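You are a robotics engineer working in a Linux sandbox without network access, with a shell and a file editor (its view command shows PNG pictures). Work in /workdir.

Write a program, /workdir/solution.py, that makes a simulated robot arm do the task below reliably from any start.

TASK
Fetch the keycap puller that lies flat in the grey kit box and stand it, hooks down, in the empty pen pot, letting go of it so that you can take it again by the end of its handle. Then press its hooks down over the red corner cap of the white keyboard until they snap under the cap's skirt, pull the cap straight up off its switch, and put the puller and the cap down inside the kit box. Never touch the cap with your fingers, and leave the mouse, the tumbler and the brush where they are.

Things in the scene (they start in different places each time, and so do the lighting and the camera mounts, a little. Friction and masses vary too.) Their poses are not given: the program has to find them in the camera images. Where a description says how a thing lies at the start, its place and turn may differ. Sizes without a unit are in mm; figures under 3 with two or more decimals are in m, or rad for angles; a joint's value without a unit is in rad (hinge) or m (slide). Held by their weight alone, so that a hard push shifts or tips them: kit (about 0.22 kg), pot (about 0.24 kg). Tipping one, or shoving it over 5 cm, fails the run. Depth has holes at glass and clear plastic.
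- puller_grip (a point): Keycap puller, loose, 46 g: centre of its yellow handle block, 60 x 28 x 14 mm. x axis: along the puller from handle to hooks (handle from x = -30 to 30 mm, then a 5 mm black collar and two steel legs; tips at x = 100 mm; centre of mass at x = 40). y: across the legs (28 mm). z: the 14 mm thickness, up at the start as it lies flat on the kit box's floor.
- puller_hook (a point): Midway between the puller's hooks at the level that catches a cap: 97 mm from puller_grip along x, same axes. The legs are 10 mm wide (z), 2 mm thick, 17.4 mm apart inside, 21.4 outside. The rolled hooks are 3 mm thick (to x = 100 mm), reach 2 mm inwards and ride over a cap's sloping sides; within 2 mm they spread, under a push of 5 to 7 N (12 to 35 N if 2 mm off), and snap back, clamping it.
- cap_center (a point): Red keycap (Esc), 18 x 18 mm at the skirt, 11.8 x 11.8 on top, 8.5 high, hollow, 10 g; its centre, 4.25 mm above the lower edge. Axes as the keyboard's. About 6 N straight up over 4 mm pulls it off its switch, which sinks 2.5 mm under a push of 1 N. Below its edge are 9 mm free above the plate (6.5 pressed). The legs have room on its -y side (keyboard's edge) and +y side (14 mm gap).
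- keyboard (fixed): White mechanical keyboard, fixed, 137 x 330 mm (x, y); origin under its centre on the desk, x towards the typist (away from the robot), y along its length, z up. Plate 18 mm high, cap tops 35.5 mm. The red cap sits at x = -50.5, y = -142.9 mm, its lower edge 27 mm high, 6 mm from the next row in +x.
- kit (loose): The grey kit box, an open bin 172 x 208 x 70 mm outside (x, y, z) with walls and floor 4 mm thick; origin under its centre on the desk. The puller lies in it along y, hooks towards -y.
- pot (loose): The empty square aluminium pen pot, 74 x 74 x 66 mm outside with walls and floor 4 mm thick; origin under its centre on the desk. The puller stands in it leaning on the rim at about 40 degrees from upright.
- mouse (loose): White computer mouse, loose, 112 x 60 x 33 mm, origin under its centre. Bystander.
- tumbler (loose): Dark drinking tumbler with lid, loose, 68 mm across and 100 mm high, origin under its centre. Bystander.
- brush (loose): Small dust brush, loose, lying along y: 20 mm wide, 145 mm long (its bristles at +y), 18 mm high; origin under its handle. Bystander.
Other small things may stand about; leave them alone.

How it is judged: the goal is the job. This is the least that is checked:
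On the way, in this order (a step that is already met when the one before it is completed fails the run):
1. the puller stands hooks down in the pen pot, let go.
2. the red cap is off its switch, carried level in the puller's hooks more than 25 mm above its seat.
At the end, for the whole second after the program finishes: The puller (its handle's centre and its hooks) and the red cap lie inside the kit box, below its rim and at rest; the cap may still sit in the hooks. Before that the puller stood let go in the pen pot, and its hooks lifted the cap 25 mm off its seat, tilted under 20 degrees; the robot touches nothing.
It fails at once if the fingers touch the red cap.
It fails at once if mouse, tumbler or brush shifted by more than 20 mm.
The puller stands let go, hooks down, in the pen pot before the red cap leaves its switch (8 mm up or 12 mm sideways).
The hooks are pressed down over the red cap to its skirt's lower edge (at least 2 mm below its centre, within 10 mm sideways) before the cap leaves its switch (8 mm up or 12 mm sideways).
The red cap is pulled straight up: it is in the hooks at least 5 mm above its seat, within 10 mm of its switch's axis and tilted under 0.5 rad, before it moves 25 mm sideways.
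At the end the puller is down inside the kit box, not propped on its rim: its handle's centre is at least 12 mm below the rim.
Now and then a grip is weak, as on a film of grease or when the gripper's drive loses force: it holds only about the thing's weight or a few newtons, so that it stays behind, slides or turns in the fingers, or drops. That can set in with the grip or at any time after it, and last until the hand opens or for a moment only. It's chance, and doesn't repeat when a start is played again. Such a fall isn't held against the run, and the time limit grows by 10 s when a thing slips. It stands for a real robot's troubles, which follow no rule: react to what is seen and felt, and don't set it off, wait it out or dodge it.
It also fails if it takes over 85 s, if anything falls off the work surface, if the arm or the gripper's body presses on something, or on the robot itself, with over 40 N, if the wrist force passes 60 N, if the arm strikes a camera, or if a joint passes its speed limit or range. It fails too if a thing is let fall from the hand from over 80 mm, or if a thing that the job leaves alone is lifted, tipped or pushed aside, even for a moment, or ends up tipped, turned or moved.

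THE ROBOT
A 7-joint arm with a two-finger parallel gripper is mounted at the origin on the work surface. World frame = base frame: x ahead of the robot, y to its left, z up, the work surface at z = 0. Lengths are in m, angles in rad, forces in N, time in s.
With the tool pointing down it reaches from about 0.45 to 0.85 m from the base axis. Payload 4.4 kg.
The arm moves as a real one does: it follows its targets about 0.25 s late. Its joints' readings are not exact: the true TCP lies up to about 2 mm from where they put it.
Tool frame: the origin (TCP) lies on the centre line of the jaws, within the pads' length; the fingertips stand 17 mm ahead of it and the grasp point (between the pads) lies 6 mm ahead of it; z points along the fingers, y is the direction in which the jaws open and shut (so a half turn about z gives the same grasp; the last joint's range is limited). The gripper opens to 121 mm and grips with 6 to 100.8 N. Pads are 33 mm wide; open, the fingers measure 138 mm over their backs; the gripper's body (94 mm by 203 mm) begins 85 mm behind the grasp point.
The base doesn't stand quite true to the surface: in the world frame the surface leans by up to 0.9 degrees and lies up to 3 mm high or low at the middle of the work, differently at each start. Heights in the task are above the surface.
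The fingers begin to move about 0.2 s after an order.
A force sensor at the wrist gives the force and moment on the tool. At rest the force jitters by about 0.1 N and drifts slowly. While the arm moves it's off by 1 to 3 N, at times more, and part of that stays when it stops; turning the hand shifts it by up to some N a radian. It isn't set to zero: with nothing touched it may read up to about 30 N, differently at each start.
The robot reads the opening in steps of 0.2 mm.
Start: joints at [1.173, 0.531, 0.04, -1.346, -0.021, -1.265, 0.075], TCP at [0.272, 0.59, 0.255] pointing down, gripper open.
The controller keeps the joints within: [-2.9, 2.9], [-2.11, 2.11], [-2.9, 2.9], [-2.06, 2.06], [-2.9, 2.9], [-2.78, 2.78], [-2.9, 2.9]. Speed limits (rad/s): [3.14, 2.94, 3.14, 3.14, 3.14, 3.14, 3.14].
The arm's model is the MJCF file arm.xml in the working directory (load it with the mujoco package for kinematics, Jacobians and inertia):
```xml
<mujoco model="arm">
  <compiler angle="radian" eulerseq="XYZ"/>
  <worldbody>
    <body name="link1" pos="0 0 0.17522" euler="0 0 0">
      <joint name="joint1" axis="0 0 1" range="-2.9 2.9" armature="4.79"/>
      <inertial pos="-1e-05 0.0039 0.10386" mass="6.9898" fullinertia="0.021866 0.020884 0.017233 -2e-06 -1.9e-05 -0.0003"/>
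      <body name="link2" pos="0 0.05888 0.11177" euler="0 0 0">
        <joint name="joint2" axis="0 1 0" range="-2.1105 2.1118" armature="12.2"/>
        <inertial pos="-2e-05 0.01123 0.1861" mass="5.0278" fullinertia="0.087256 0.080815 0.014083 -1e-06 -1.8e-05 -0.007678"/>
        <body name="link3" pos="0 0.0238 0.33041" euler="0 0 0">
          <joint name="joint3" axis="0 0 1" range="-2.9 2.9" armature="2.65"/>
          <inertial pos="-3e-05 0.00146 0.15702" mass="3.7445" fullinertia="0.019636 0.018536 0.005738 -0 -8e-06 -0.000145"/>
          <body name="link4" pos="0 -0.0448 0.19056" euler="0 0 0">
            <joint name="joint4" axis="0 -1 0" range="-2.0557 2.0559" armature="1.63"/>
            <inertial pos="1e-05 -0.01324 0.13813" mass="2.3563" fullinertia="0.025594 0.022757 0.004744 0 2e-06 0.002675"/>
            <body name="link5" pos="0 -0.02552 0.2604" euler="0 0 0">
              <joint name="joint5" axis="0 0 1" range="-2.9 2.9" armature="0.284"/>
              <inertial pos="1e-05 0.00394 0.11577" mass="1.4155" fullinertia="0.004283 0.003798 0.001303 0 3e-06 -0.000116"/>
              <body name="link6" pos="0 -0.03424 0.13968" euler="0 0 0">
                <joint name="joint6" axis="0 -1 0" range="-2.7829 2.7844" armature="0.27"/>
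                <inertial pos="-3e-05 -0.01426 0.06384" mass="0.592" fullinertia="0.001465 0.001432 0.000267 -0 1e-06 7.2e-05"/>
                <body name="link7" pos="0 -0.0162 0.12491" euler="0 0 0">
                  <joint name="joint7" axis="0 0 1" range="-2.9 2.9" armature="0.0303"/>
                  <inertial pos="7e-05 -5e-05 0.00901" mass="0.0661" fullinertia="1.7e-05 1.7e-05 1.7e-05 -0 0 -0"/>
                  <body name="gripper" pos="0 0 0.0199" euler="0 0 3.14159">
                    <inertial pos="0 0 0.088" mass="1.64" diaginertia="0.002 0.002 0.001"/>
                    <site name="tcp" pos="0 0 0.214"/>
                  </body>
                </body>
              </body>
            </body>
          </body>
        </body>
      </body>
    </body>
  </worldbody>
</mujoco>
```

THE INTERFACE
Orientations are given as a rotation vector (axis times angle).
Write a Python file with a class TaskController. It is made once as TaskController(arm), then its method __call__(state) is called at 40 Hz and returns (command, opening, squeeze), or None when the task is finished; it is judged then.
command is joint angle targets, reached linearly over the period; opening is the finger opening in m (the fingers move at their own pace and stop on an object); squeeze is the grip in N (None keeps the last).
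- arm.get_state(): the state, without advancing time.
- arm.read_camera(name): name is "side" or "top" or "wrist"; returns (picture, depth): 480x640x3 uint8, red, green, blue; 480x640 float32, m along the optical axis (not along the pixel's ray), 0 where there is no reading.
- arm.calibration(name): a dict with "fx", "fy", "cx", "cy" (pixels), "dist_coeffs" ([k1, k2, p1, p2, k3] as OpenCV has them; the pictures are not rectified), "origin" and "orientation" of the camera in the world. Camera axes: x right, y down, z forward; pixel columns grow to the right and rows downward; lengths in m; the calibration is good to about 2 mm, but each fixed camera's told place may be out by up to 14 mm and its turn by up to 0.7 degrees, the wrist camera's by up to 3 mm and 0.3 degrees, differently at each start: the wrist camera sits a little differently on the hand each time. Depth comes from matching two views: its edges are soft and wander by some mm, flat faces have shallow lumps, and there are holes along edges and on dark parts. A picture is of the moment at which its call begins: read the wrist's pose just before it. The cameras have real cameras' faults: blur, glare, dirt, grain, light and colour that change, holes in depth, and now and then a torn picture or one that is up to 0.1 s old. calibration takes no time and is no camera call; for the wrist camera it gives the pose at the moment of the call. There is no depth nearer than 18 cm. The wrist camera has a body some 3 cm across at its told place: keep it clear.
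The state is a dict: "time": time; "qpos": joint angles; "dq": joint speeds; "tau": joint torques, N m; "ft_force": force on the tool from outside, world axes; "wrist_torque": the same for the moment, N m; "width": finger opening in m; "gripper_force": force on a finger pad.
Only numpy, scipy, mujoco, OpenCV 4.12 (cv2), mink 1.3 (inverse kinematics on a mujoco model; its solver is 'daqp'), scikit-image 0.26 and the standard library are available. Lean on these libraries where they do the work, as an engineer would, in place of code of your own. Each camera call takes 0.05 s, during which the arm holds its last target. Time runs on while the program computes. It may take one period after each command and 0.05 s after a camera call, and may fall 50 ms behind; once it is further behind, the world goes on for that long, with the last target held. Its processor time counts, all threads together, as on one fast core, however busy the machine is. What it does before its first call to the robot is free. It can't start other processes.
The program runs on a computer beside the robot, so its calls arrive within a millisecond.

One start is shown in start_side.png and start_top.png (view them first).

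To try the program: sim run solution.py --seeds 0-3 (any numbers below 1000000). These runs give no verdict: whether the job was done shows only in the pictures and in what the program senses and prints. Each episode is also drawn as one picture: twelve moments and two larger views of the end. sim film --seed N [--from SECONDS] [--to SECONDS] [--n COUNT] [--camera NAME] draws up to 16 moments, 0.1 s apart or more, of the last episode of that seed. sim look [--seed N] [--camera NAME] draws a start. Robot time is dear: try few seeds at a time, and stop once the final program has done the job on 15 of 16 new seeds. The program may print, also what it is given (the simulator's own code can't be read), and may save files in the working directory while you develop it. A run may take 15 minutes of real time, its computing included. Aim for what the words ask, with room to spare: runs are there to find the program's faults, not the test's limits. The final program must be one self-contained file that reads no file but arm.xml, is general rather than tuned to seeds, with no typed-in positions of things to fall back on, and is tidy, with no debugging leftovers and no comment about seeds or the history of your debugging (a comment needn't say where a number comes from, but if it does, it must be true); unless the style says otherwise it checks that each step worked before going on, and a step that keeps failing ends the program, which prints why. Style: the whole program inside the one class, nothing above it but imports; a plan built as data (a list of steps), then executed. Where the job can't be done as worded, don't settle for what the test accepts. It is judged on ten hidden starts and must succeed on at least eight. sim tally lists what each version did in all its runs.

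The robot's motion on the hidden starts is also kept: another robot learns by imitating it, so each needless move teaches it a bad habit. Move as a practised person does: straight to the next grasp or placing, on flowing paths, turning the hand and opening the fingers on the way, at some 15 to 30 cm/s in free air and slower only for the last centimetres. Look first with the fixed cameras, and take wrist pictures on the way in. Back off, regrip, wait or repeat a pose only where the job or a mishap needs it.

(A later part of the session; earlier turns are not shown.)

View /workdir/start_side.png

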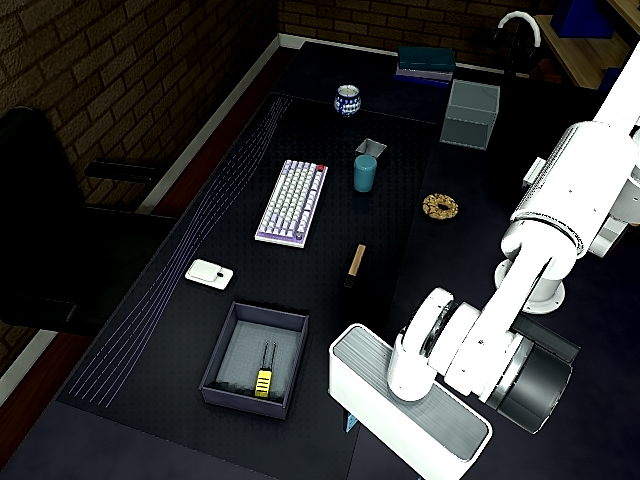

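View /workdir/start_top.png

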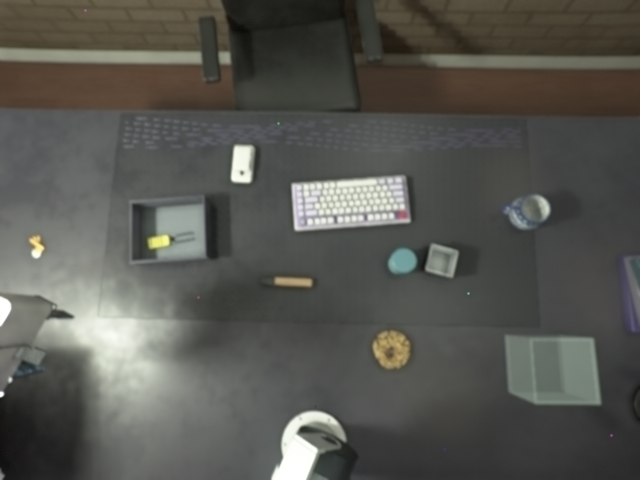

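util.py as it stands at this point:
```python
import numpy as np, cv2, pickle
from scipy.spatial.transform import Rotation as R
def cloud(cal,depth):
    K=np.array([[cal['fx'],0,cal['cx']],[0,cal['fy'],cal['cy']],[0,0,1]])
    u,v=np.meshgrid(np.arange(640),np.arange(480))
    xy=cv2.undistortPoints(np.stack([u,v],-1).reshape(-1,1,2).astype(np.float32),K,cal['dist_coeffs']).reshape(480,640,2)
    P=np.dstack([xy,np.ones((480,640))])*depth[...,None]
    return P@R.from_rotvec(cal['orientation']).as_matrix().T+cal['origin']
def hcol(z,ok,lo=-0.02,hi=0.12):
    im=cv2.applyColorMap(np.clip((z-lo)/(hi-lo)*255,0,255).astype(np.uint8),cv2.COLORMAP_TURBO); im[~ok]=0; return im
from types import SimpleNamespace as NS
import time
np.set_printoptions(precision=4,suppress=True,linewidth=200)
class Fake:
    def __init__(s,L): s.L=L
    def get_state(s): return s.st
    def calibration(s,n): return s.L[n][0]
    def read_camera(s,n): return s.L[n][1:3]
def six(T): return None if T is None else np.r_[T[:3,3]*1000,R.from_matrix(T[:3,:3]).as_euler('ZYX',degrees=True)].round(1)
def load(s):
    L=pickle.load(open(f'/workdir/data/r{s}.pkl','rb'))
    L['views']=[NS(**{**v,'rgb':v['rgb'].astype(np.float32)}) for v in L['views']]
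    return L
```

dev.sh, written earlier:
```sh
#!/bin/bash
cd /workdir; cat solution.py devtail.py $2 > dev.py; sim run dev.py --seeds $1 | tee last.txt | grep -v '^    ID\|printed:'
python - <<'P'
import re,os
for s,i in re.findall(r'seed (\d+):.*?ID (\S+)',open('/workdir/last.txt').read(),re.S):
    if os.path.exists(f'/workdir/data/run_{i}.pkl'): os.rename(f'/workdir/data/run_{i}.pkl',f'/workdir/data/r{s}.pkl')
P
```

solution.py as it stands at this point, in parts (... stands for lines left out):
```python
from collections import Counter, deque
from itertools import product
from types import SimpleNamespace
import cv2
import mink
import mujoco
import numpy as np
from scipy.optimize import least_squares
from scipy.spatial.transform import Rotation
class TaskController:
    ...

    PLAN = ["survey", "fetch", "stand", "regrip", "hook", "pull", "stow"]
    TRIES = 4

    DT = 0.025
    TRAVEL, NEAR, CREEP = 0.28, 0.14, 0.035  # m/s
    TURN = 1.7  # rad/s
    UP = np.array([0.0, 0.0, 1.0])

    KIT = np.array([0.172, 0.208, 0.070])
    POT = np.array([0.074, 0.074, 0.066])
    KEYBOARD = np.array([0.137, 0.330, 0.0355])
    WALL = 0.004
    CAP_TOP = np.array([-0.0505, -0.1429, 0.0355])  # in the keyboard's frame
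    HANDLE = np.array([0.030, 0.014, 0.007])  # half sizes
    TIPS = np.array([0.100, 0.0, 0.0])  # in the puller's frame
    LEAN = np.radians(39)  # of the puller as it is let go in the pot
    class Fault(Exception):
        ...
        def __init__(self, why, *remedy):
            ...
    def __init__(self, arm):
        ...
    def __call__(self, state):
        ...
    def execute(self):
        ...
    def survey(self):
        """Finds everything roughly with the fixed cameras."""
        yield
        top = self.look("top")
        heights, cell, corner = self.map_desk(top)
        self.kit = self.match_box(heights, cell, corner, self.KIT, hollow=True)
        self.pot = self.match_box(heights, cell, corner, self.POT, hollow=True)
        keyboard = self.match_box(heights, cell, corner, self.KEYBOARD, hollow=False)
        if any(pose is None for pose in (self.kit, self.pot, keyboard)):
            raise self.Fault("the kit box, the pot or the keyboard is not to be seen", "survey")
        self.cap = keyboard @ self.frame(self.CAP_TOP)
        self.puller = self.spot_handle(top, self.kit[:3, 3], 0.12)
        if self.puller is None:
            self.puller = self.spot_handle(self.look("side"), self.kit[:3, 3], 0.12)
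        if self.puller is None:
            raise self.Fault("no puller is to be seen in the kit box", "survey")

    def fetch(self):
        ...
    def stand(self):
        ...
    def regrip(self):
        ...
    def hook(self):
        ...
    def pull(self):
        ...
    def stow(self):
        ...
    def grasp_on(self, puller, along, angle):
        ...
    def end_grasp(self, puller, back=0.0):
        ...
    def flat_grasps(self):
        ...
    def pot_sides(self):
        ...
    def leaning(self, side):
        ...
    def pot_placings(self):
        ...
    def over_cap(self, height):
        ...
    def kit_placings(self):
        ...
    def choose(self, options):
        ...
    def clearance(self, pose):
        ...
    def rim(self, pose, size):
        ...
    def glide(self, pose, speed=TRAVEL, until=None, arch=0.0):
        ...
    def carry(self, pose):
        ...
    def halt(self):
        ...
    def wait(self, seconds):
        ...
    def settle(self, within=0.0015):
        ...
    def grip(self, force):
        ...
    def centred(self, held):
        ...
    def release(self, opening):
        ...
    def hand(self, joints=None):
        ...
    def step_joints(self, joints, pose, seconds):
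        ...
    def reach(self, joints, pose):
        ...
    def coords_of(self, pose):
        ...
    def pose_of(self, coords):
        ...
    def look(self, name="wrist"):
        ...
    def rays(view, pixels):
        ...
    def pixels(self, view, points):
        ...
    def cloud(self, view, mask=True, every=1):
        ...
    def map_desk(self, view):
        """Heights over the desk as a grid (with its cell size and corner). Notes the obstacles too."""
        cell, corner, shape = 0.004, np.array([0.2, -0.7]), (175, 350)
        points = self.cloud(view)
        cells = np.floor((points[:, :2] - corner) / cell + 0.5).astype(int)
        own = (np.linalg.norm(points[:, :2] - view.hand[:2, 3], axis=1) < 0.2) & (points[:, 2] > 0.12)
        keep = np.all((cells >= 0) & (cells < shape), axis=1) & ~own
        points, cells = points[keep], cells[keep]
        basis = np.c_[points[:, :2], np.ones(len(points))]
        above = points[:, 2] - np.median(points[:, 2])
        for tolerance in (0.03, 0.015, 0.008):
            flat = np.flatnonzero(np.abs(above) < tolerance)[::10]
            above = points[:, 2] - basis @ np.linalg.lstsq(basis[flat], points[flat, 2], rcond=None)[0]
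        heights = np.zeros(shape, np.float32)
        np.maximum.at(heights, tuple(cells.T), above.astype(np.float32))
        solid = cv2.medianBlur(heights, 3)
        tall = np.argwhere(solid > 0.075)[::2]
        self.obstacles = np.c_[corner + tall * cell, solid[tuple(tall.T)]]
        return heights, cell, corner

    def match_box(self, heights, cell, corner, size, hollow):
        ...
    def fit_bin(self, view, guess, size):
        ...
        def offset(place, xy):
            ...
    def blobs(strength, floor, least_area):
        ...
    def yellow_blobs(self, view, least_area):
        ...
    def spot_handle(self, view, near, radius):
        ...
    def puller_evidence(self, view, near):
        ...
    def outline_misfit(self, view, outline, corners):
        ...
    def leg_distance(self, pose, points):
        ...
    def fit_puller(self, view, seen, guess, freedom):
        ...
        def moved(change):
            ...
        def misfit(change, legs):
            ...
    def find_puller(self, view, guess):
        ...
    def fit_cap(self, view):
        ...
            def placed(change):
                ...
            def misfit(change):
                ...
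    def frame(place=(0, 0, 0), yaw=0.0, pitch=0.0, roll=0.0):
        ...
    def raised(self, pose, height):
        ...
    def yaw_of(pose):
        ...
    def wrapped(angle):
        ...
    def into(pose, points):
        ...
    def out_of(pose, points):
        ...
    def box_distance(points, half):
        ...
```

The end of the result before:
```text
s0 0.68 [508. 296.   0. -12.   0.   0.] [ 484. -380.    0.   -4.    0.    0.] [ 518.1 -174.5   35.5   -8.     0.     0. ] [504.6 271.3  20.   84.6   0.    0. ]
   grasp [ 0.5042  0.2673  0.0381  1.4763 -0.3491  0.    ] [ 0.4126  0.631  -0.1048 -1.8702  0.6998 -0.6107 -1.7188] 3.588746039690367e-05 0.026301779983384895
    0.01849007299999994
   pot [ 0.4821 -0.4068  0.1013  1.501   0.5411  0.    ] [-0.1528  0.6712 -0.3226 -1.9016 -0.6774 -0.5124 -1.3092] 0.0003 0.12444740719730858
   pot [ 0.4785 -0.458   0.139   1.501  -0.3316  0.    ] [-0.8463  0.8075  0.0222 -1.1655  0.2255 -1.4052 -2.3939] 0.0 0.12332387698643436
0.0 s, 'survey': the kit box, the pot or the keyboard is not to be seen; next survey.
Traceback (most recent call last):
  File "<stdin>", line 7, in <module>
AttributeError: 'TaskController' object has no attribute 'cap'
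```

```bash
cd /workdir; python - <<'E'
from util import *
from solution import TaskController as C
ims=[]
for f in ['s0','s1','s2','s3','t7','t9','t10']:
    L=pickle.load(open(f'data/{f}.pkl','rb'))
    if f[0]=='t': L={p[0]:p[1:] for p in L['pics']}; L['state']=L['top'][3]
    a=Fake(L);a.st=L['state'];c=C(a);t=time.process_time();H,cell,corner=c.map_desk(c.look('top'));t1=time.process_time()
    print(f,[six(c.match_box(H,cell,corner,s,h)) for s,h in((c.KIT,1),(c.POT,1),(c.KEYBOARD,0))],t1-t,time.process_time()-t1)
    size=c.POT;radius=18;x,y=np.mgrid[-radius:radius+1,-radius:radius+1]*cell;M=[]
    for yaw in np.radians(np.arange(-44,45,4)):
        o=np.maximum(abs(x*np.cos(yaw)+y*np.sin(yaw)),abs(y*np.cos(yaw)-x*np.sin(yaw)))-.037
        T=np.float32(.85*.066*((o<.002)&(o>-.008)))
        M.append((cv2.filter2D(H**2,-1,np.float32(o<.016))-2*cv2.filter2D(H,-1,T))/(T**2).sum()+1)
    M=np.min(M,0);out=[]
    for k in range(3):
        v,_,l,_=cv2.minMaxLoc(M);out.append((round(v,2),corner+cell*np.array(l[::-1])));cv2.circle(M,l,15,9,-1)
    print('   ',out)
    if f in('s1','s3'): ims.append(cv2.resize(hcol(H[::-1,::-1],H>-1),None,fx=3,fy=3,interpolation=0))
cv2.imwrite('pics/h.png',np.vstack(ims))
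E
```

View /workdir/pics/h.png

```text
s0 [array([508., 296.,   0., -12.,   0.,   0.]), array([ 484., -380.,    0.,   -4.,    0.,    0.]), array([588., -40.,   0.,  -8.,   0.,   0.])] 0.21869914599999984 0.6224417609999999
    [(0.35, array([ 0.484, -0.38 ])), (0.67, array([0.472, 0.372])), (0.69, array([0.444, 0.24 ]))]
s1 [None, array([ 516., -276.,    0.,   -4.,    0.,    0.]), array([696., -84.,   0.,   8.,   0.,   0.])] 0.23525902799999976 0.5952305510000002
    [(0.48, array([ 0.516, -0.276])), (0.63, array([0.412, 0.136])), (0.68, array([0.412, 0.236]))]
s2 [array([500., 412.,   0.,  -8.,   0.,   0.]), array([ 632., -320.,    0.,  -12.,    0.,    0.]), array([628., -20.,   0.,  -8.,   0.,   0.])] 0.203635389 0.6131879949999997
    [(0.38, array([ 0.632, -0.32 ])), (0.59, array([0.436, 0.352])), (0.66, array([0.444, 0.412]))]
s3 [None, array([ 440., -268.,    0.,  -12.,    0.,    0.]), array([ 604., -168.,    0.,    0.,    0.,    0.])] 0.21491021599999982 0.5914523100000002
    [(0.39, array([ 0.44 , -0.268])), (0.55, array([0.496, 0.148])), (0.65, array([0.496, 0.284]))]
t7 [array([412., 252.,   0.,  -4.,   0.,   0.]), array([ 532., -256.,    0.,   20.,    0.,    0.]), array([652.,  64.,   0.,  -4.,   0.,   0.])] 0.17462277599999965 0.5782690239999999
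    [(0.42, array([ 0.532, -0.256])), (0.62, array([0.352, 0.188])), (0.64, array([0.456, 0.184]))]
t9 [array([496., 388.,   0.,  -8.,   0.,   0.]), array([ 440., -416.,    0.,    4.,    0.,    0.]), array([608., -40.,   0.,   4.,   0.,   0.])] 0.24271701799999956 0.5780163950000006
    [(0.52, array([ 0.44 , -0.416])), (0.69, array([ 0.264, -0.2  ])), (0.69, array([0.532, 0.312]))]
t10 [array([508., 420.,   0.,  -4.,   0.,   0.]), array([ 436., -420.,    0.,   12.,    0.,    0.]), array([656., -52.,   0.,  -8.,   0.,   0.])] 0.24650717200000027 0.5855421559999998
    [(0.44, array([ 0.436, -0.42 ])), (0.65, array([0.452, 0.356])), (0.7, array([ 0.248, -0.2  ]))]
```

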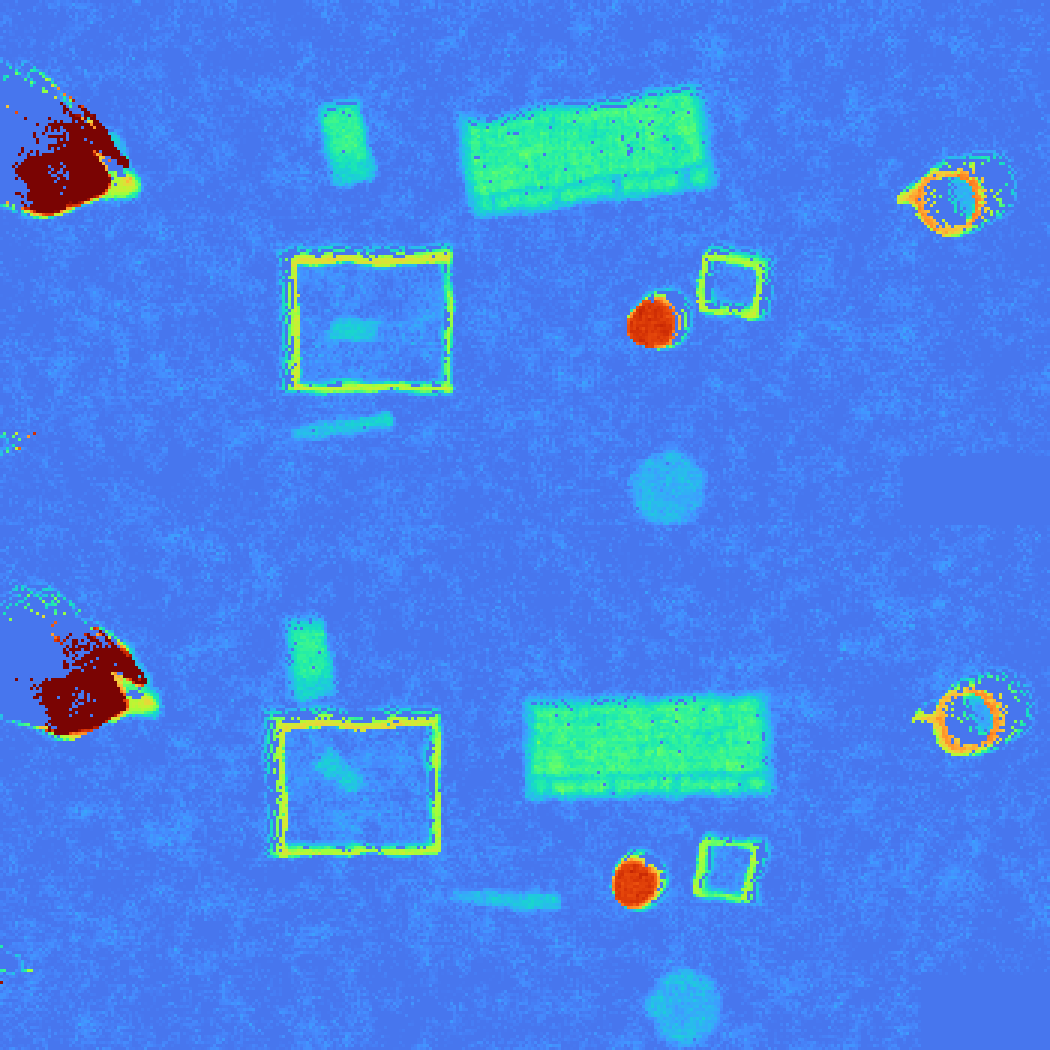

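```bash
cd /workdir; cat > ed.py <<'E'
import re
def setfn(name,text,path='/workdir/solution.py'):
    s=open(path).read()
    m=re.search(r'(    @staticmethod\n)?    def %s\(.*?(?=\n    def |\n    @|\n    # ---|\Z)'%name,s,re.S)
    assert m,name
    s=s[:m.start()]+(text.strip('\n')+'\n' if text else '')+s[m.end()+(0 if text else 1):];open(path,'w').write(s)
def rep(a,b,path='/workdir/solution.py'):
    s=open(path).read();assert s.count(a)==1,(a,s.count(a));open(path,'w').write(s.replace(a,b))
E
python - <<'E'
from ed import *
setfn('match_box','''
    def match_box(self, heights, size, hollow):
        """Pose of the best match for a block or an open bin, or None. Wipes it from the height grid."""
        def outside(xy, yaw):
            return (np.abs(xy @ self.frame(yaw=yaw)[:2, :2]) - size[:2] / 2).max(axis=-1)

        radius = 2 * int(np.hypot(*size[:2]) / 4 / self.CELL) + 6
        patch = np.dstack(np.mgrid[-radius:radius + 1, -radius:radius + 1]) * self.CELL
        soft = cv2.GaussianBlur(heights, None, 1.8)[::2, ::2]
        least, best = 0.5, None
        for yaw in np.radians(np.arange(-42, 45, 4)):
            gap = outside(patch, yaw)
            body = np.clip(1 - np.abs(gap + self.WALL / 2) / 0.007, 0, 1) if hollow else 0.9 * (gap < 0)
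            template = cv2.GaussianBlur(np.float32(size[2] * body), None, 1.8)[::2, ::2]
            misfit = (cv2.filter2D(soft ** 2, -1, np.float32(gap < 0.016)[::2, ::2])
                      - 2 * cv2.filter2D(soft, -1, template)) / np.sum(template ** 2) + 1
            value, _, place, _ = cv2.minMaxLoc(misfit)
            if value < least:
                least, best = value, self.frame([*(self.GRID_CORNER + 2 * self.CELL * np.array(place[::-1])), 0], yaw)
        if best is not None:
            grid = np.dstack(np.indices(heights.shape)) * self.CELL + self.GRID_CORNER
            heights[outside(grid - best[:2, 3], self.yaw_of(best)) < 0.01] = 0
        return best
''')
rep('''        heights, cell, corner = self.map_desk(top)
        self.kit = self.match_box(heights, cell, corner, self.KIT, hollow=True)
        self.pot = self.match_box(heights, cell, corner, self.POT, hollow=True)
        keyboard = self.match_box(heights, cell, corner, self.KEYBOARD, hollow=False)
''','''        heights = self.map_desk(top)
        keyboard = self.match_box(heights, self.KEYBOARD, hollow=False)
        self.kit = self.match_box(heights, self.KIT, hollow=True)
        self.pot = self.match_box(heights, self.POT, hollow=True)
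''')
rep('''        """Heights over the desk as a grid (with its cell size and corner). Notes the obstacles too."""
        cell, corner, shape = 0.004, np.array([0.2, -0.7]), (175, 350)
''','''        """Heights over the desk as a grid. Notes the tops of tall things as obstacles."""
''')
rep("(points[:, :2] - corner) / cell","(points[:, :2] - self.GRID_CORNER) / self.CELL")
rep("(cells < shape)","(cells < self.GRID_SHAPE)");rep("np.zeros(shape, np.float32)","np.zeros(self.GRID_SHAPE, np.float32)")
rep("corner + tall * cell","self.GRID_CORNER + tall * self.CELL");rep("return heights, cell, corner","return heights")
rep('''    UP = np.array([0.0, 0.0, 1.0])
''','''    UP = np.array([0.0, 0.0, 1.0])
    CELL, GRID_CORNER, GRID_SHAPE = 0.004, np.array([0.2, -0.7]), (175, 350)  # map of the arm's reach
''')
E
cat > t1.py <<'E'
from util import *
src=open('solution.py').read().replace("        if best is not None:\n            grid","        print(round(least,2),end=' ')\n        if best is not None:\n            grid");exec(src);C=TaskController
for f in ['s0','s1','s2','s3','t7','t9','t10']:
    L=pickle.load(open(f'data/{f}.pkl','rb'))
    if f[0]=='t': L={p[0]:p[1:] for p in L['pics']}; L['state']=L['top'][3]
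    a=Fake(L);a.st=L['state'];c=C(a);t=time.process_time();c(a.st);c(a.st)
    print(f,round(time.process_time()-t,2),six(c.kit),six(c.pot),six(c.cap),six(c.puller))
    if 'kit' in L:
        L['wrist']=L['kit'];v=c.look();t=time.process_time();c.kit=c.fit_bin(v,c.kit,c.KIT);t1=time.process_time();c.puller=c.find_puller(v,c.puller);t2=time.process_time()
        L['wrist']=L['pot'];c.pot=c.fit_bin(c.look(),c.pot,c.POT)
        L['wrist']=L['cap'];p2=c.fit_bin(c.look(),c.pot,c.POT);c.cap=c.fit_cap(c.look())
        print('   wrist',six(c.kit),six(c.pot),six(c.cap),six(c.puller),six(p2),round(t1-t,2),round(t2-t1,2))
    g=c.choose(c.flat_grasps())[0];c.joints,m=c.reach(c.joints,g);c.target=c.coords_of(g);print('   grasp',c.target,c.joints,round(m,4),round(c.clearance(g),3))
    c.held=c.centred(np.linalg.inv(g)@c.puller)
    ps=c.choose(c.pot_placings());q=c.joints
    for p in ps[1:3]: q,m=c.reach(q,p);print('   pot',c.coords_of(p),q,round(m,4),round(c.clearance(p),3))
E
python t1.py
```

```text
0.02 0.5 0.24 0.0 s, 'survey': the kit box, the pot or the keyboard is not to be seen; next survey.
Traceback (most recent call last):
  File "/workdir/t1.py", line 7, in <module>
    print(f,round(time.process_time()-t,2),six(c.kit),six(c.pot),six(c.cap),six(c.puller))
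                                                                     ^^^^^
AttributeError: 'TaskController' object has no attribute 'cap'
```

```bash
cd /workdir; python - <<'E'
from ed import *
rep('''            misfit = (cv2.filter2D(soft ** 2, -1, np.float32(gap < 0.016)[::2, ::2])
                      - 2 * cv2.filter2D(soft, -1, template)) / np.sum(template ** 2) + 1
            value, _, place, _ = cv2.minMaxLoc(misfit)
''','''            energy = cv2.filter2D(soft ** 2, -1, np.float32(gap < 0.016)[::2, ::2]) / np.sum(template ** 2)
            overlap = cv2.filter2D(soft, -1, template) / np.sum(template ** 2)
            gain = np.clip(overlap, 0.8, 2.2 if hollow else 1.2)  # soft depth edges fatten thin walls
            value, _, place, _ = cv2.minMaxLoc((energy - 2 * gain * overlap) / gain ** 2 + 1)
''')
rep("least, best = 0.5, None","least, best = 0.4, None")
E
python t1.py
```

```text
0.02 0.26 0.11 s0 0.68 [512. 292.   0. -14.   0.   0.] [ 480. -380.    0.    2.    0.    0.] [ 517.5 -168.    35.5  -10.     0.     0. ] [504.6 271.3  20.   84.6   0.    0. ]
   grasp [ 0.5042  0.2673  0.0381  1.4763 -0.3491  0.    ] [ 0.4126  0.631  -0.1048 -1.8702  0.6998 -0.6107 -1.7188] 0.0 0.026
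   pot [ 0.4531 -0.3809  0.1013  0.0349  0.5411  0.    ] [-0.4734  0.8771 -0.0158 -1.2851 -0.2488 -1.4625 -0.4331] 0.0 0.123
   pot [ 0.4019 -0.3827  0.139   0.0349 -0.3316 -0.    ] [-0.7687  0.4253 -0.1332 -1.8954  0.5156 -0.6838 -1.3002] 0.0 0.143
0.03 0.24 0.09 s1 0.66 [464. 204.   0.   2.   0.   0.] [ 520. -276.    0.   -6.    0.    0.] [ 660.7 -231.4   35.5    6.     0.     0. ] [457.6 232.1   7.  -89.    0.    0. ]
   grasp [ 0.4575  0.2361  0.0251 -1.5526 -0.3491 -0.    ] [ 0.8297  0.7428 -0.1485 -1.7962 -0.2233 -0.8464  2.4294] 0.0 0.013
   pot [ 0.5228 -0.2492  0.1013 -1.6755  0.5411  0.    ] [-0.6602  0.7543 -0.0019 -1.4581  0.4765 -1.2718  0.7912] 0.0 0.027
   pot [ 0.5282 -0.1983  0.139  -1.6755 -0.3316  0.    ] [-0.0117  0.5169 -0.1077 -1.8371 -0.3826 -0.8274  1.836 ] 0.0 0.021
0.02 0.22 0.09 s2 0.65 [496. 412.   0.  -6.   0.   0.] [ 632. -324.    0.   -6.    0.    0.] [ 566.8 -156.8   35.5   -6.     0.     0. ] [476.  390.2  18.   52.6   0.    0. ]
   grasp [ 0.4735  0.3869  0.0361  0.9177 -0.3491 -0.    ] [ 0.8046  0.6276 -0.1632 -1.9253  0.6132 -0.3045 -0.7904] 0.0001 0.023
   pot [ 0.6052 -0.3212  0.1013 -0.1047  0.5411  0.    ] [-0.3634  1.1303 -0.0007 -0.7112 -0.1361 -1.824  -0.2579] 0.0 0.135
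   pot [ 0.5543 -0.3158  0.139  -0.1047 -0.3316 -0.    ] [-0.4971  0.4863 -0.0581 -1.7959  0.3071 -0.5791 -0.6737] 0.0 0.133
0.02 0.21 0.1 s3 0.62 [552. 220.   0.   2.   0.   0.] [ 440. -268.    0.   -6.    0.    0.] [ 554.5 -308.6   35.5    2.     0.     0. ] [ 566.8  248.1   14.2 -133.6    0.     0. ]
   grasp [ 0.5696  0.2511  0.0323 -2.3313 -0.3491 -0.    ] [ 0.6856  0.9998 -0.3225 -1.2179  0.1592 -1.2882  2.722 ] 0.0 0.021
   pot [ 0.4428 -0.2412  0.1013 -1.6755  0.5411  0.    ] [-0.7205  0.6675 -0.0189 -1.6502  0.4733 -1.2067  0.6806] 0.0 0.039
   pot [ 0.4482 -0.1903  0.139  -1.6755 -0.3316  0.    ] [ 0.1796  0.4651 -0.3479 -1.9961 -0.2734 -0.7142  1.7504] 0.0001 0.02
0.03 0.22 0.1 t7 0.62 [416. 252.   0.  -6.   0.   0.] [ 536. -252.    0.   18.    0.    0.] [592.5 -81.1  35.5  -2.    0.    0. ] [386.6 211.4  10.5  42.    0.    0. ]
   wrist [413.8 254.3   6.2  -4.6   0.    0. ] [ 530.5 -255.4   -0.3   17.3    0.     0. ] [589.7 -72.9  37.4  -0.4   0.    0. ] [385.7 214.   16.7  41.6   1.2  -0.1] [ 535.2 -249.7    1.8   17.4    0.     0. ] 0.03 0.04
   grasp [ 0.3812  0.21    0.0314  0.727  -0.0482 -0.0022] [ 1.0145  0.698  -0.6364 -2.0307  0.7549 -0.605  -0.8665] 0.0002 0.021
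   pot [ 0.5008 -0.2647  0.1006  0.3026  0.8203  0.    ] [-0.1953  1.0054 -0.0062 -1.1955 -0.3577 -1.6864 -0.4045] 0.0 0.043
   pot [ 0.4559 -0.2787  0.1387  0.3026 -0.3316 -0.    ] [-0.544   0.4119 -0.1673 -1.9238  0.5492 -0.7004 -1.3991] 0.0001 0.057
0.03 0.15 0.14 t9 0.62 [496. 388.   0. -10.   0.   0.] [ 648. -572.    0.   26.    0.    0.] [ 562.5 -180.6   35.5    2.     0.     0. ] [506.6 426.9   7.  -96.9   0.    0. ]
Traceback (most recent call last):
  File "/workdir/t1.py", line 11, in <module>
    L['wrist']=L['cap'];p2=c.fit_bin(c.look(),c.pot,c.POT);c.cap=c.fit_cap(c.look())
                           ~~~~~~~~~^^^^^^^^^^^^^^^^^^^^^^
  File "<string>", line 442, in fit_bin
  File "<string>", line 617, in into
TypeError: 'NoneType' object is not subscriptable
```

```bash
cd /workdir; python - <<'E'
from ed import *
rep('''            value, _, place, _ = cv2.minMaxLoc((energy - 2 * gain * overlap) / gain ** 2 + 1)
''','''            value, _, place, _ = cv2.minMaxLoc((energy - 2 * gain * overlap) / gain ** 2 + 1 + 4 * too_tall)
''')
rep('''        least, best = 0.4, None
''','''        too_tall = cv2.blur(np.float32(heights > size[2] + 0.01), (int(size[0] / self.CELL),) * 2)[::2, ::2]
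        least, best = 0.45, None
''')
E
python t1.py | grep -v '^   [gp]'; wc -l solution.py; grep -n "    def " solution.py | awk '{print $3}' | sort | uniq -d
```

```bash
cd /workdir; ./dev.sh 0
```

```text
0.02 0.26 0.11 s0 0.64 [512. 292.   0. -14.   0.   0.] [ 480. -380.    0.    2.    0.    0.] [ 517.5 -168.    35.5  -10.     0.     0. ] [504.6 271.3  20.   84.6   0.    0. ]
0.03 0.24 0.09 s1 0.65 [464. 204.   0.   2.   0.   0.] [ 520. -276.    0.   -6.    0.    0.] [ 660.7 -231.4   35.5    6.     0.     0. ] [457.6 232.1   7.  -89.    0.    0. ]
0.02 0.22 0.09 s2 0.66 [496. 412.   0.  -6.   0.   0.] [ 632. -324.    0.   -6.    0.    0.] [ 566.8 -156.8   35.5   -6.     0.     0. ] [476.  390.2  18.   52.6   0.    0. ]
0.02 0.21 0.1 s3 0.66 [552. 220.   0.   2.   0.   0.] [ 440. -268.    0.   -6.    0.    0.] [ 554.5 -308.6   35.5    2.     0.     0. ] [ 566.8  248.1   14.2 -133.6    0.     0. ]
0.03 0.22 0.1 t7 0.7 [416. 252.   0.  -6.   0.   0.] [ 536. -252.    0.   18.    0.    0.] [592.5 -81.1  35.5  -2.    0.    0. ] [386.6 211.4  10.5  42.    0.    0. ]
   wrist [413.8 254.3   6.2  -4.6   0.    0. ] [ 530.5 -255.4   -0.3   17.3    0.     0. ] [589.7 -72.9  37.4  -0.4   0.    0. ] [385.7 214.   16.7  41.6   1.2  -0.1] [ 535.2 -249.7    1.8   17.4    0.     0. ] 0.03 0.04
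0.03 0.15 0.14 t9 0.64 [496. 388.   0. -10.   0.   0.] [ 440. -420.    0.    6.    0.    0.] [ 562.5 -180.6   35.5    2.     0.     0. ] [506.6 426.9   7.  -96.9   0.    0. ]
   wrist [483.1 378.5  -0.3  -9.6   0.    0. ] [ 431.  -428.3    4.2    8.7    0.     0. ] [ 558.9 -191.3   36.7    8.1    0.     0. ] [508.4 411.   10.6 -98.3   0.9  -1.8] [ 439.3 -423.8    5.5    8.2    0.     0. ] 0.03 0.03
0.02 0.18 0.17 t10 0.6 [512. 420.   0.  -2.   0.   0.] [ 432. -420.    0.   14.    0.    0.] [ 590.8 -188.8   35.5   -6.     0.     0. ] [512.5 450.2  21.1 -80.9   0.    0. ]
   wrist [509.8 415.8   4.1  -3.3   0.    0. ] [ 441.6 -429.1    1.5   14.4    0.     0. ] [ 595.6 -189.8   35.7    0.3    0.     0. ] [513.1 446.1  15.4 -78.4   2.1  -0.3] [ 443.7 -423.9    1.6   14.     0.     0. ] 0.03 0.03
627 solution.py
__init__(self,
```

```text
seed 0: ran (31.83 s, 0.28 s of it while the program computed)
  peaks (forces smoothed over 0.04 s; joint_speed as a share of its limit): {'wrist_N': 4.54, 'joint_speed': 0.7}
    Done: the puller and the cap lie in the kit box.
    survey 0.0 | fetch 0.0 | stand 4.3 | regrip 10.5 | hook 13.4 | pull 20.7 | stow 22.5
seed 0 drawn, picture: /workdir/pics/film_8_0.png
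1 run
```

```bash
cd /workdir; cat > views.py <<'E'
from util import *
import sys
L=load(sys.argv[1]);ims=[]
V=[v for v in L['views'] if v.name=='wrist']
if len(sys.argv)>2: V=V[int(sys.argv[2]):int(sys.argv[3])]
for v in V:
    c=np.s_[70:320,190:400];im=v.rgb[...,::-1].astype(np.uint8)[c];d=hcol(v.depth,v.depth>0,.2,.38)[c]
    im=cv2.resize(np.hstack([im,d]),None,fx=1.5,fy=1.5);cv2.putText(im,'%s %.1f'%(v.step,v.t),(3,15),0,.5,(0,255,0));ims.append(im)
while len(ims)%3: ims.append(ims[0]*0)
cv2.imwrite('pics/m.png',np.vstack([np.hstack(ims[i:i+3]) for i in range(0,len(ims),3)]))
E
cat > tr.py <<'E'
from util import *
import sys
from solution import TaskController as C
c=C(None);L=load(sys.argv[1]);a,b,k=float(sys.argv[2]),float(sys.argv[3]),int(sys.argv[4]);f0=None
np.set_printoptions(precision=1)
for n,st,tg,r in [x for x in L['trace'] if a<=x[1]['time']<=b][::k]:
    f0=st['ft_force'] if f0 is None else f0;h=c.coords_of(c.hand(st['qpos']))
    print(n,'%.2f'%st['time'],h[:3]*1000,(h-tg)[:3]*1000,'F',st['ft_force']-f0,'w %.1f g %.0f'%(st['width']*1000,st['gripper_force']))
E
python views.py 0; python tr.py 0 17 22.2 3
```

View /workdir/pics/m.png

View /workdir/pics/film_8_0.png

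```text
hook 17.00 [ 516.6 -173.   167.7] [0.1 1.2 4.4] F [0. 0. 0.] w 27.6 g 70
hook 17.07 [ 516.5 -173.5  165.6] [-0.   0.7  2.4] F [0.3 0.2 0.6] w 27.6 g 70
hook 17.15 [ 516.6 -173.9  164.7] [0.1 0.3 1.5] F [-0.1  0.4  0.8] w 27.6 g 70
hook 17.27 [ 516.6 -174.2  163.9] [0.1 0.  0.6] F [0.2 0.3 0.5] w 27.6 g 70
hook 17.35 [ 516.6 -174.2  163.6] [ 0.1 -0.   0.4] F [0.1 0.2 0.4] w 27.6 g 70
hook 17.43 [ 516.6 -174.3  163.4] [ 0.  -0.   0.2] F [-0.   0.2  0.4] w 27.6 g 70
hook 17.50 [ 516.5 -174.3  163.3] [ 0. -0.  0.] F [-0.1  0.1  0.5] w 27.6 g 70
hook 17.62 [ 516.5 -174.3  163.1] [-0.  -0.   0.5] F [0.  0.2 0.3] w 27.6 g 70
hook 17.70 [ 516.5 -174.2  163. ] [-0. -0.  1.] F [-0.   0.1  0.4] w 27.6 g 70
hook 17.77 [ 516.5 -174.2  163. ] [-0.  -0.   1.5] F [0.1 0.2 0.4] w 27.6 g 70
hook 17.85 [ 516.5 -174.2  162.9] [-0. -0.  2.] F [-0.1  0.3  0.2] w 27.6 g 70
hook 17.93 [ 516.5 -174.2  162.7] [-0.  -0.   2.5] F [-0.   0.3  0.5] w 27.6 g 70
hook 18.00 [ 516.5 -174.2  162.5] [-0.  -0.   2.9] F [-0.   0.4  0.6] w 27.6 g 70
hook 18.07 [ 516.5 -174.3  162.3] [ 0.  -0.   3.2] F [0.2 0.4 0.7] w 27.6 g 70
hook 18.15 [ 516.6 -174.3  162. ] [ 0.1 -0.   3.6] F [0.1 0.2 0.6] w 27.6 g 70
hook 18.23 [ 516.6 -174.3  161.6] [ 0.1 -0.   3.7] F [-0.1 -0.1  0.6] w 27.6 g 70
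hook 18.30 [ 516.6 -174.3  160.9] [ 0.1 -0.   3.7] F [0.5 0.1 0.7] w 27.6 g 70
hook 18.38 [ 516.6 -174.3  160.2] [ 0.1 -0.   3.6] F [0.1 0.3 0.8] w 27.6 g 70
hook 18.45 [ 516.5 -174.2  159.5] [ 0.  -0.   3.4] F [-0.1  0.1  0.6] w 27.6 g 70
hook 18.52 [ 516.5 -174.2  158.8] [ 0.  -0.   3.4] F [0.1 0.1 0.8] w 27.6 g 70
hook 18.60 [ 516.5 -174.2  158.1] [0.  0.  3.3] F [-0.2  0.4  0.8] w 27.6 g 70
hook 18.68 [ 516.5 -174.2  157.5] [0.  0.  3.3] F [0.2 0.3 0.7] w 27.6 g 70
hook 18.75 [ 516.5 -174.2  156.9] [0.  0.1 3.3] F [0.1 0.4 0.8] w 27.6 g 70
hook 18.82 [ 516.5 -174.1  156.3] [0.  0.1 3.3] F [0.1 0.8 0.8] w 27.6 g 70
hook 18.90 [ 516.5 -174.1  155.7] [0.  0.1 3.3] F [0.2 0.5 0.8] w 27.6 g 70
hook 18.98 [ 516.5 -174.1  155.1] [0.  0.1 3.3] F [-0.   0.4  0.8] w 27.6 g 70
hook 19.05 [ 516.5 -174.2  154.5] [0.  0.1 3.3] F [0.3 0.4 1.1] w 27.6 g 70
hook 19.12 [ 516.5 -174.2  153.9] [0.  0.1 3.3] F [0.1 0.4 1.3] w 27.6 g 70
hook 19.20 [ 516.5 -174.2  153.3] [0.  0.1 3.3] F [0.1 0.6 1.4] w 27.6 g 70
hook 19.27 [ 516.5 -174.2  152.7] [0.  0.1 3.3] F [-0.1  0.8  1.5] w 27.6 g 70
hook 19.35 [ 516.5 -174.2  152.2] [0.  0.  3.4] F [0.1 0.7 1.5] w 27.6 g 70
hook 19.43 [ 516.5 -174.2  151.6] [0.  0.  3.4] F [0.1 0.9 2.1] w 27.6 g 70
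hook 19.50 [ 516.5 -174.2  151. ] [ 0.  -0.   3.4] F [0.1 0.9 2.7] w 27.6 g 70
hook 19.57 [ 516.5 -174.3  150.4] [ 0.  -0.   3.4] F [0.4 0.9 3. ] w 27.6 g 70
hook 19.65 [ 516.5 -174.3  149.8] [ 0.  -0.   3.4] F [0.3 1.1 2.9] w 27.6 g 70
hook 19.73 [ 516.5 -174.3  149.2] [ 0.  -0.   3.4] F [0.1 0.9 2.6] w 27.6 g 70
hook 19.80 [ 516.5 -174.3  148.5] [ 0.  -0.   3.3] F [0.1 1.2 1.8] w 27.6 g 70
hook 19.88 [ 516.5 -174.2  147.8] [-0.  -0.   3.2] F [-0.1  0.7  1.5] w 27.6 g 70
hook 19.95 [ 516.5 -174.2  147.2] [-0.   0.   3.2] F [0.2 0.7 0.5] w 27.6 g 70
hook 20.02 [ 516.5 -174.2  146.5] [-0.   0.1  3.1] F [0.1 0.8 0.9] w 27.6 g 70
hook 20.10 [ 516.5 -174.2  146. ] [-0.   0.1  3.1] F [0.2 0.7 0.9] w 27.6 g 70
hook 20.18 [ 516.5 -174.2  145.4] [-0.   0.1  3.2] F [0.3 0.8 1.1] w 27.6 g 70
hook 20.25 [ 516.5 -174.2  144.8] [0.  0.1 2.6] F [0.  0.9 0.7] w 27.6 g 70
hook 20.32 [ 516.5 -174.2  144.3] [0.  0.1 2. ] F [0.3 0.9 0.7] w 27.6 g 70
hook 20.40 [ 516.5 -174.2  143.7] [0.  0.1 1.5] F [0.  0.7 0.8] w 27.6 g 70
hook 20.48 [ 516.5 -174.2  143.2] [0.  0.1 0.9] F [0.2 0.7 0.8] w 27.6 g 70
hook 20.55 [ 516.5 -174.2  142.8] [0.  0.1 0.5] F [0.2 0.7 0.6] w 27.6 g 70
hook 20.62 [ 516.5 -174.2  142.5] [0.  0.1 0.3] F [0.3 0.9 0.6] w 27.6 g 70
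pull 20.70 [ 516.5 -174.2  142.4] [ 0.   0.1 -0.3] F [0.3 0.9 0.6] w 27.6 g 70
pull 20.82 [ 516.5 -174.2  142.3] [ 0.   0.  -1.9] F [0.2 0.7 0.8] w 27.6 g 70
pull 20.90 [ 516.5 -174.2  142.3] [ 0.   0.  -3.4] F [0.3 0.8 0.7] w 27.6 g 70
pull 20.98 [ 516.5 -174.2  142.3] [ 0.   0.  -4.9] F [0.3 0.8 0.7] w 27.6 g 70
pull 21.05 [ 516.5 -174.2  142.3] [ 0.   0.  -6.4] F [0.3 0.8 0.8] w 27.6 g 70
pull 21.12 [ 516.5 -174.2  142.3] [-0.1  0.1 -7.9] F [0.6 0.9 0.6] w 27.6 g 70
pull 21.20 [ 516.  -174.1  143. ] [-0.5  0.2 -8.7] F [0.3 0.8 0.5] w 27.6 g 70
pull 21.27 [ 516.  -174.1  144.4] [-0.5  0.1 -8.8] F [0.2 1.1 0.6] w 27.6 g 70
pull 21.35 [ 516.2 -174.1  146.1] [-0.3  0.1 -8.7] F [0.1 0.8 0.6] w 27.6 g 70
pull 21.43 [ 516.3 -174.2  147.8] [-0.2  0.  -8.5] F [0.4 1.3 0.4] w 27.6 g 70
pull 21.50 [ 516.4 -174.3  149.2] [-0.1 -0.  -8.5] F [-0.3  1.  -3.7] w 27.6 g 70
pull 21.57 [ 516.3 -174.2  150.5] [ -0.2   0.  -11.4] F [-0.2  1.2 -3.8] w 27.6 g 70
pull 21.65 [ 516.3 -174.2  152.1] [ -0.2   0.  -15.5] F [-0.3  1.3 -2.1] w 27.6 g 70
pull 21.73 [ 516.3 -174.3  153.9] [ -0.2  -0.1 -19.3] F [0.3 0.3 0.5] w 27.6 g 70
pull 21.80 [ 516.5 -174.6  156.1] [  0.   -0.4 -22.8] F [0.3 0.5 0.3] w 27.6 g 70
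pull 21.88 [ 516.5 -174.7  158.7] [ -0.   -0.4 -25.8] F [ 0.1 -0.1  0.2] w 27.6 g 70
pull 21.95 [ 516.5 -174.6  162.2] [ -0.1  -0.3 -26. ] F [0.1 0.6 0.3] w 27.6 g 70
pull 22.02 [ 516.5 -174.5  166.6] [ -0.   -0.3 -21.7] F [-0.1  0.6  0.3] w 27.6 g 70
pull 22.10 [ 516.6 -174.5  171.5] [  0.1  -0.2 -16.7] F [ 0.1 -0.1  1. ] w 27.6 g 70
pull 22.18 [ 516.7 -174.4  176.6] [  0.2  -0.2 -11.7] F [0.  0.3 0.4] w 27.6 g 70
```

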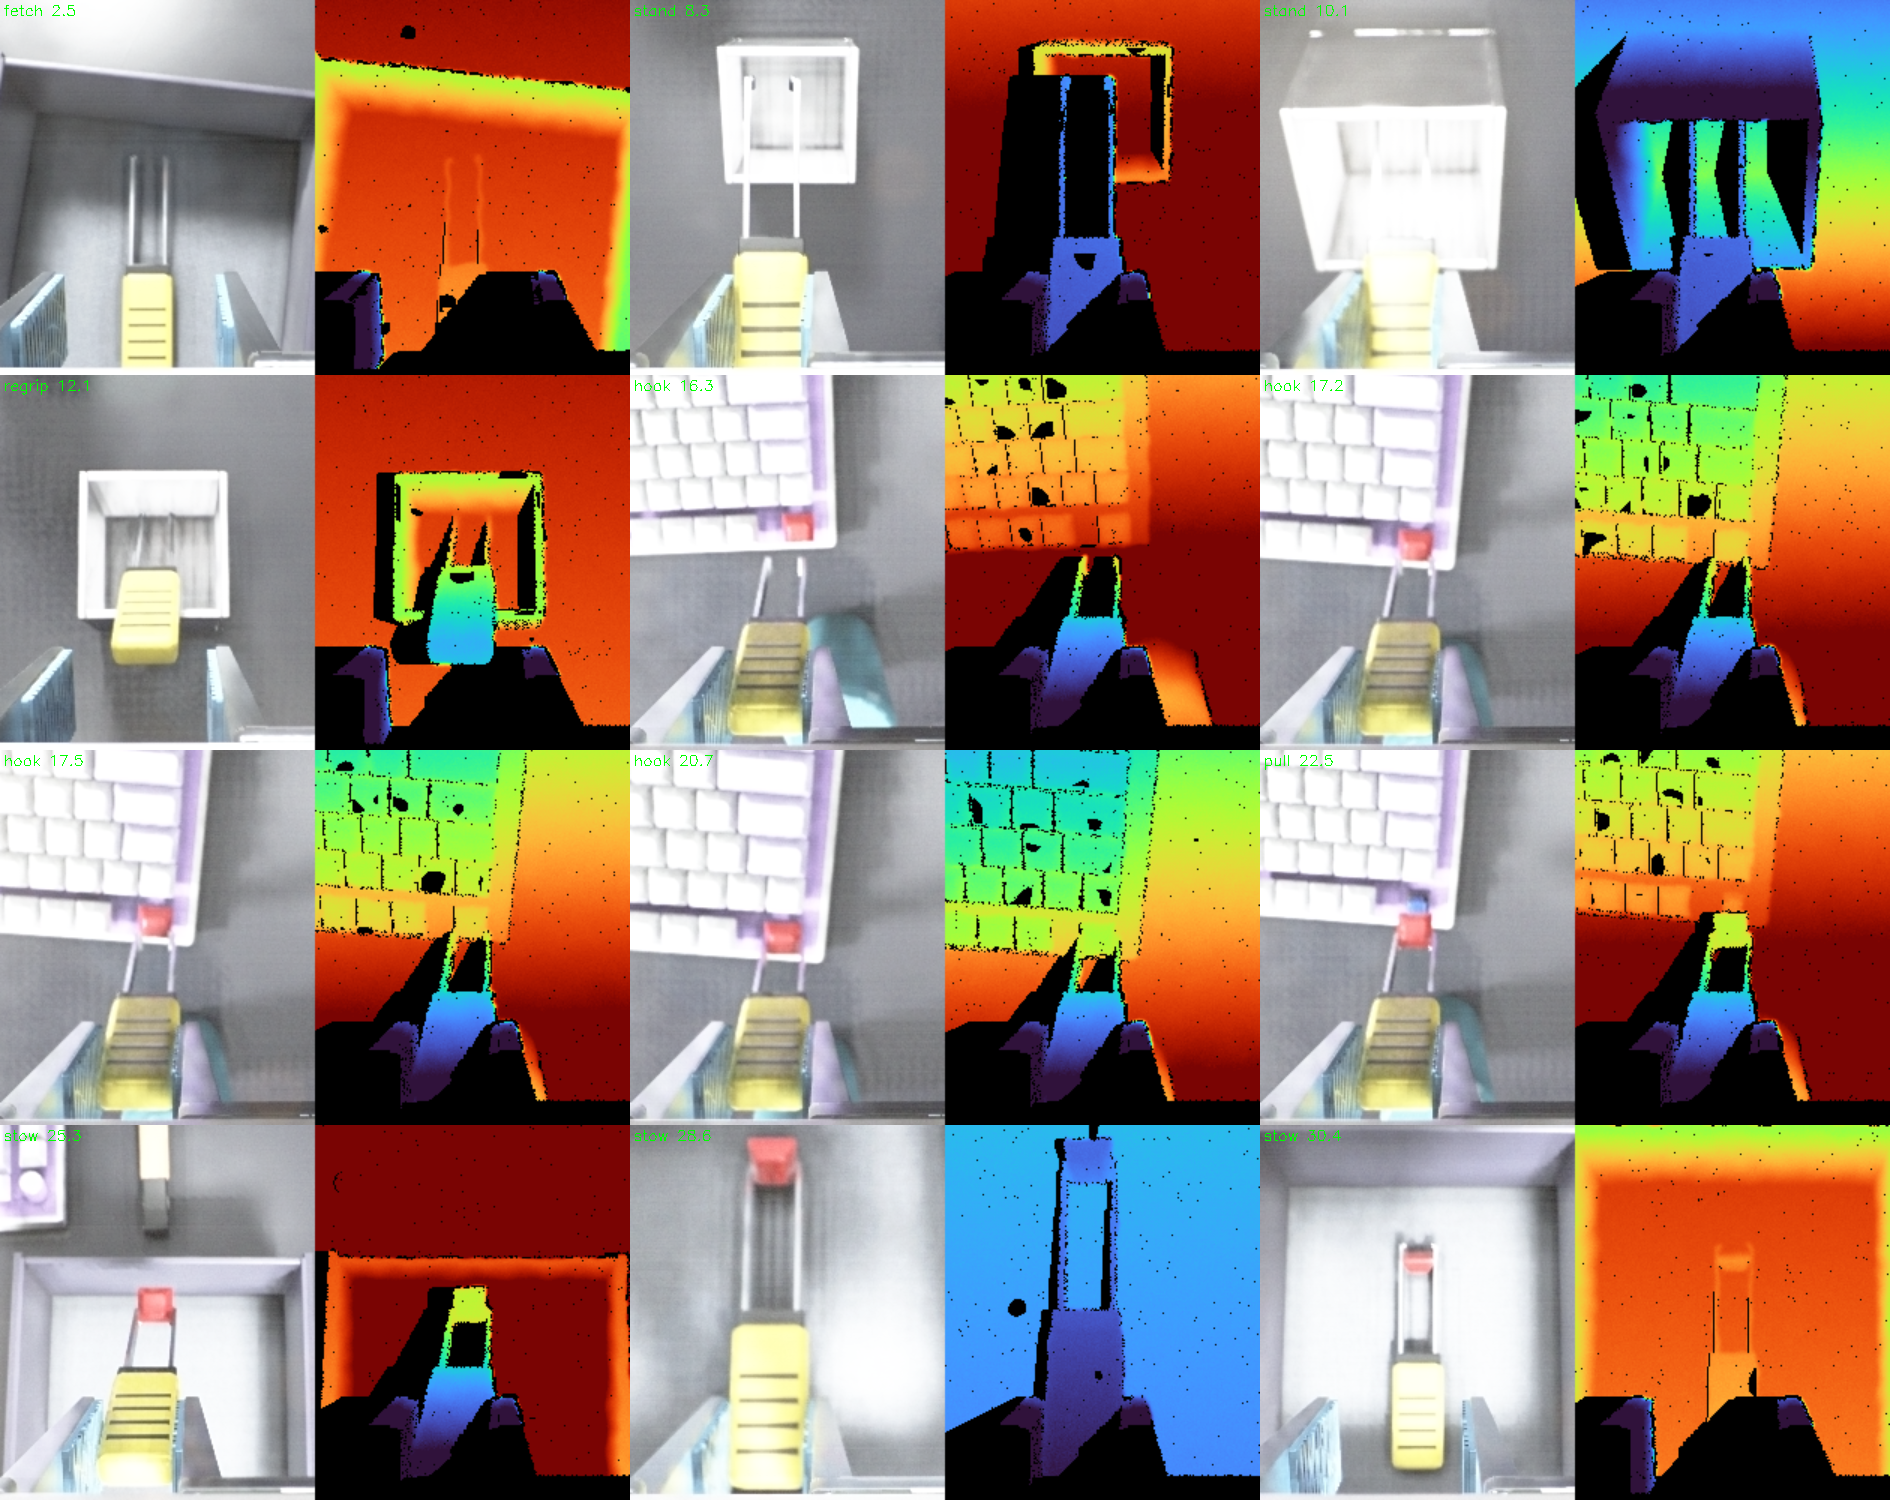

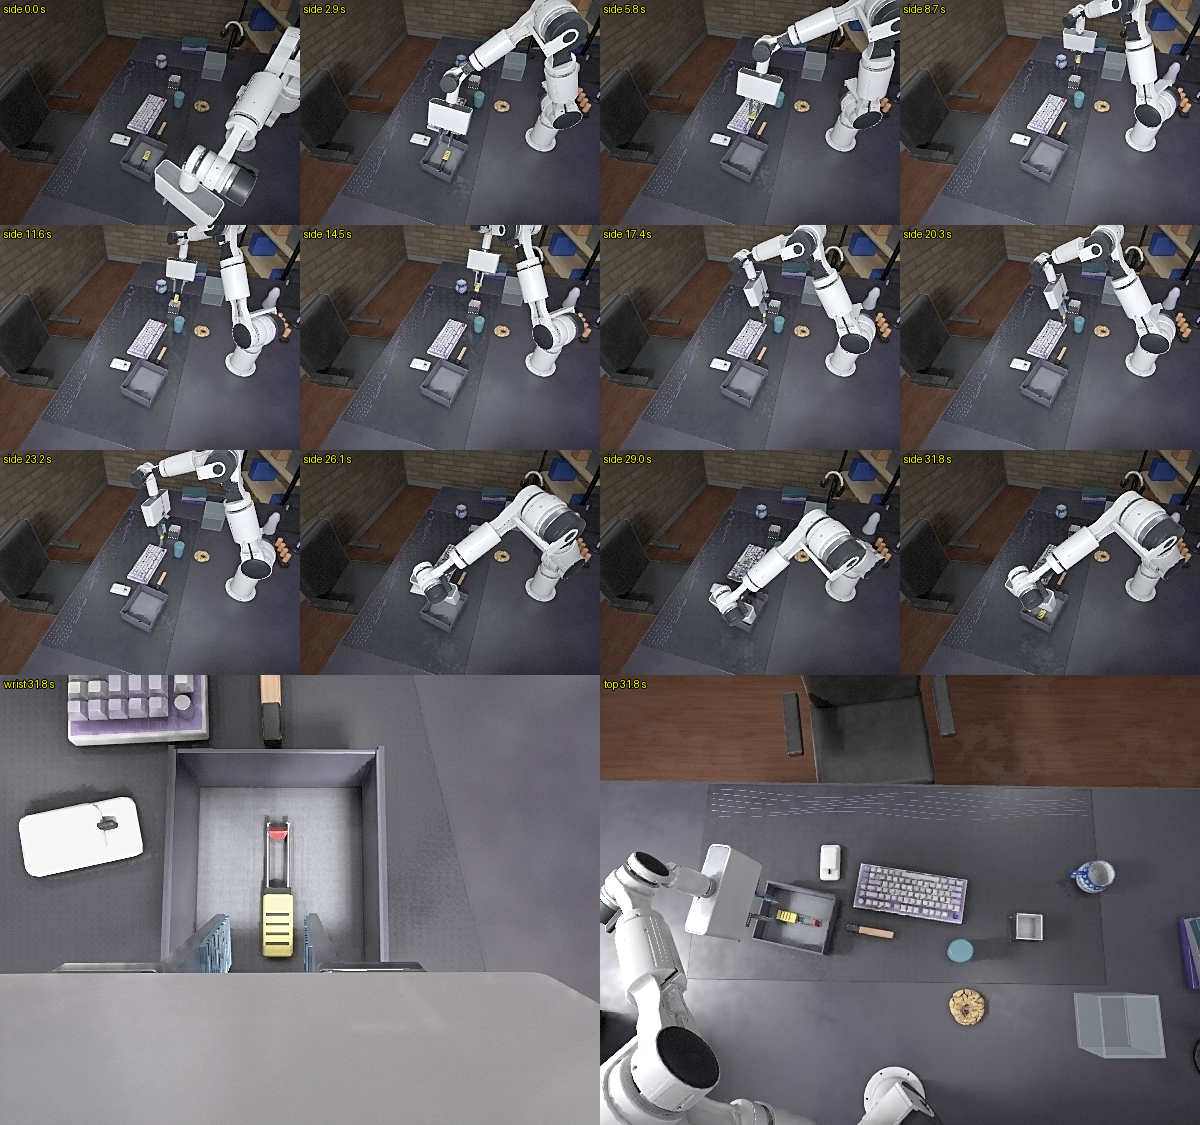

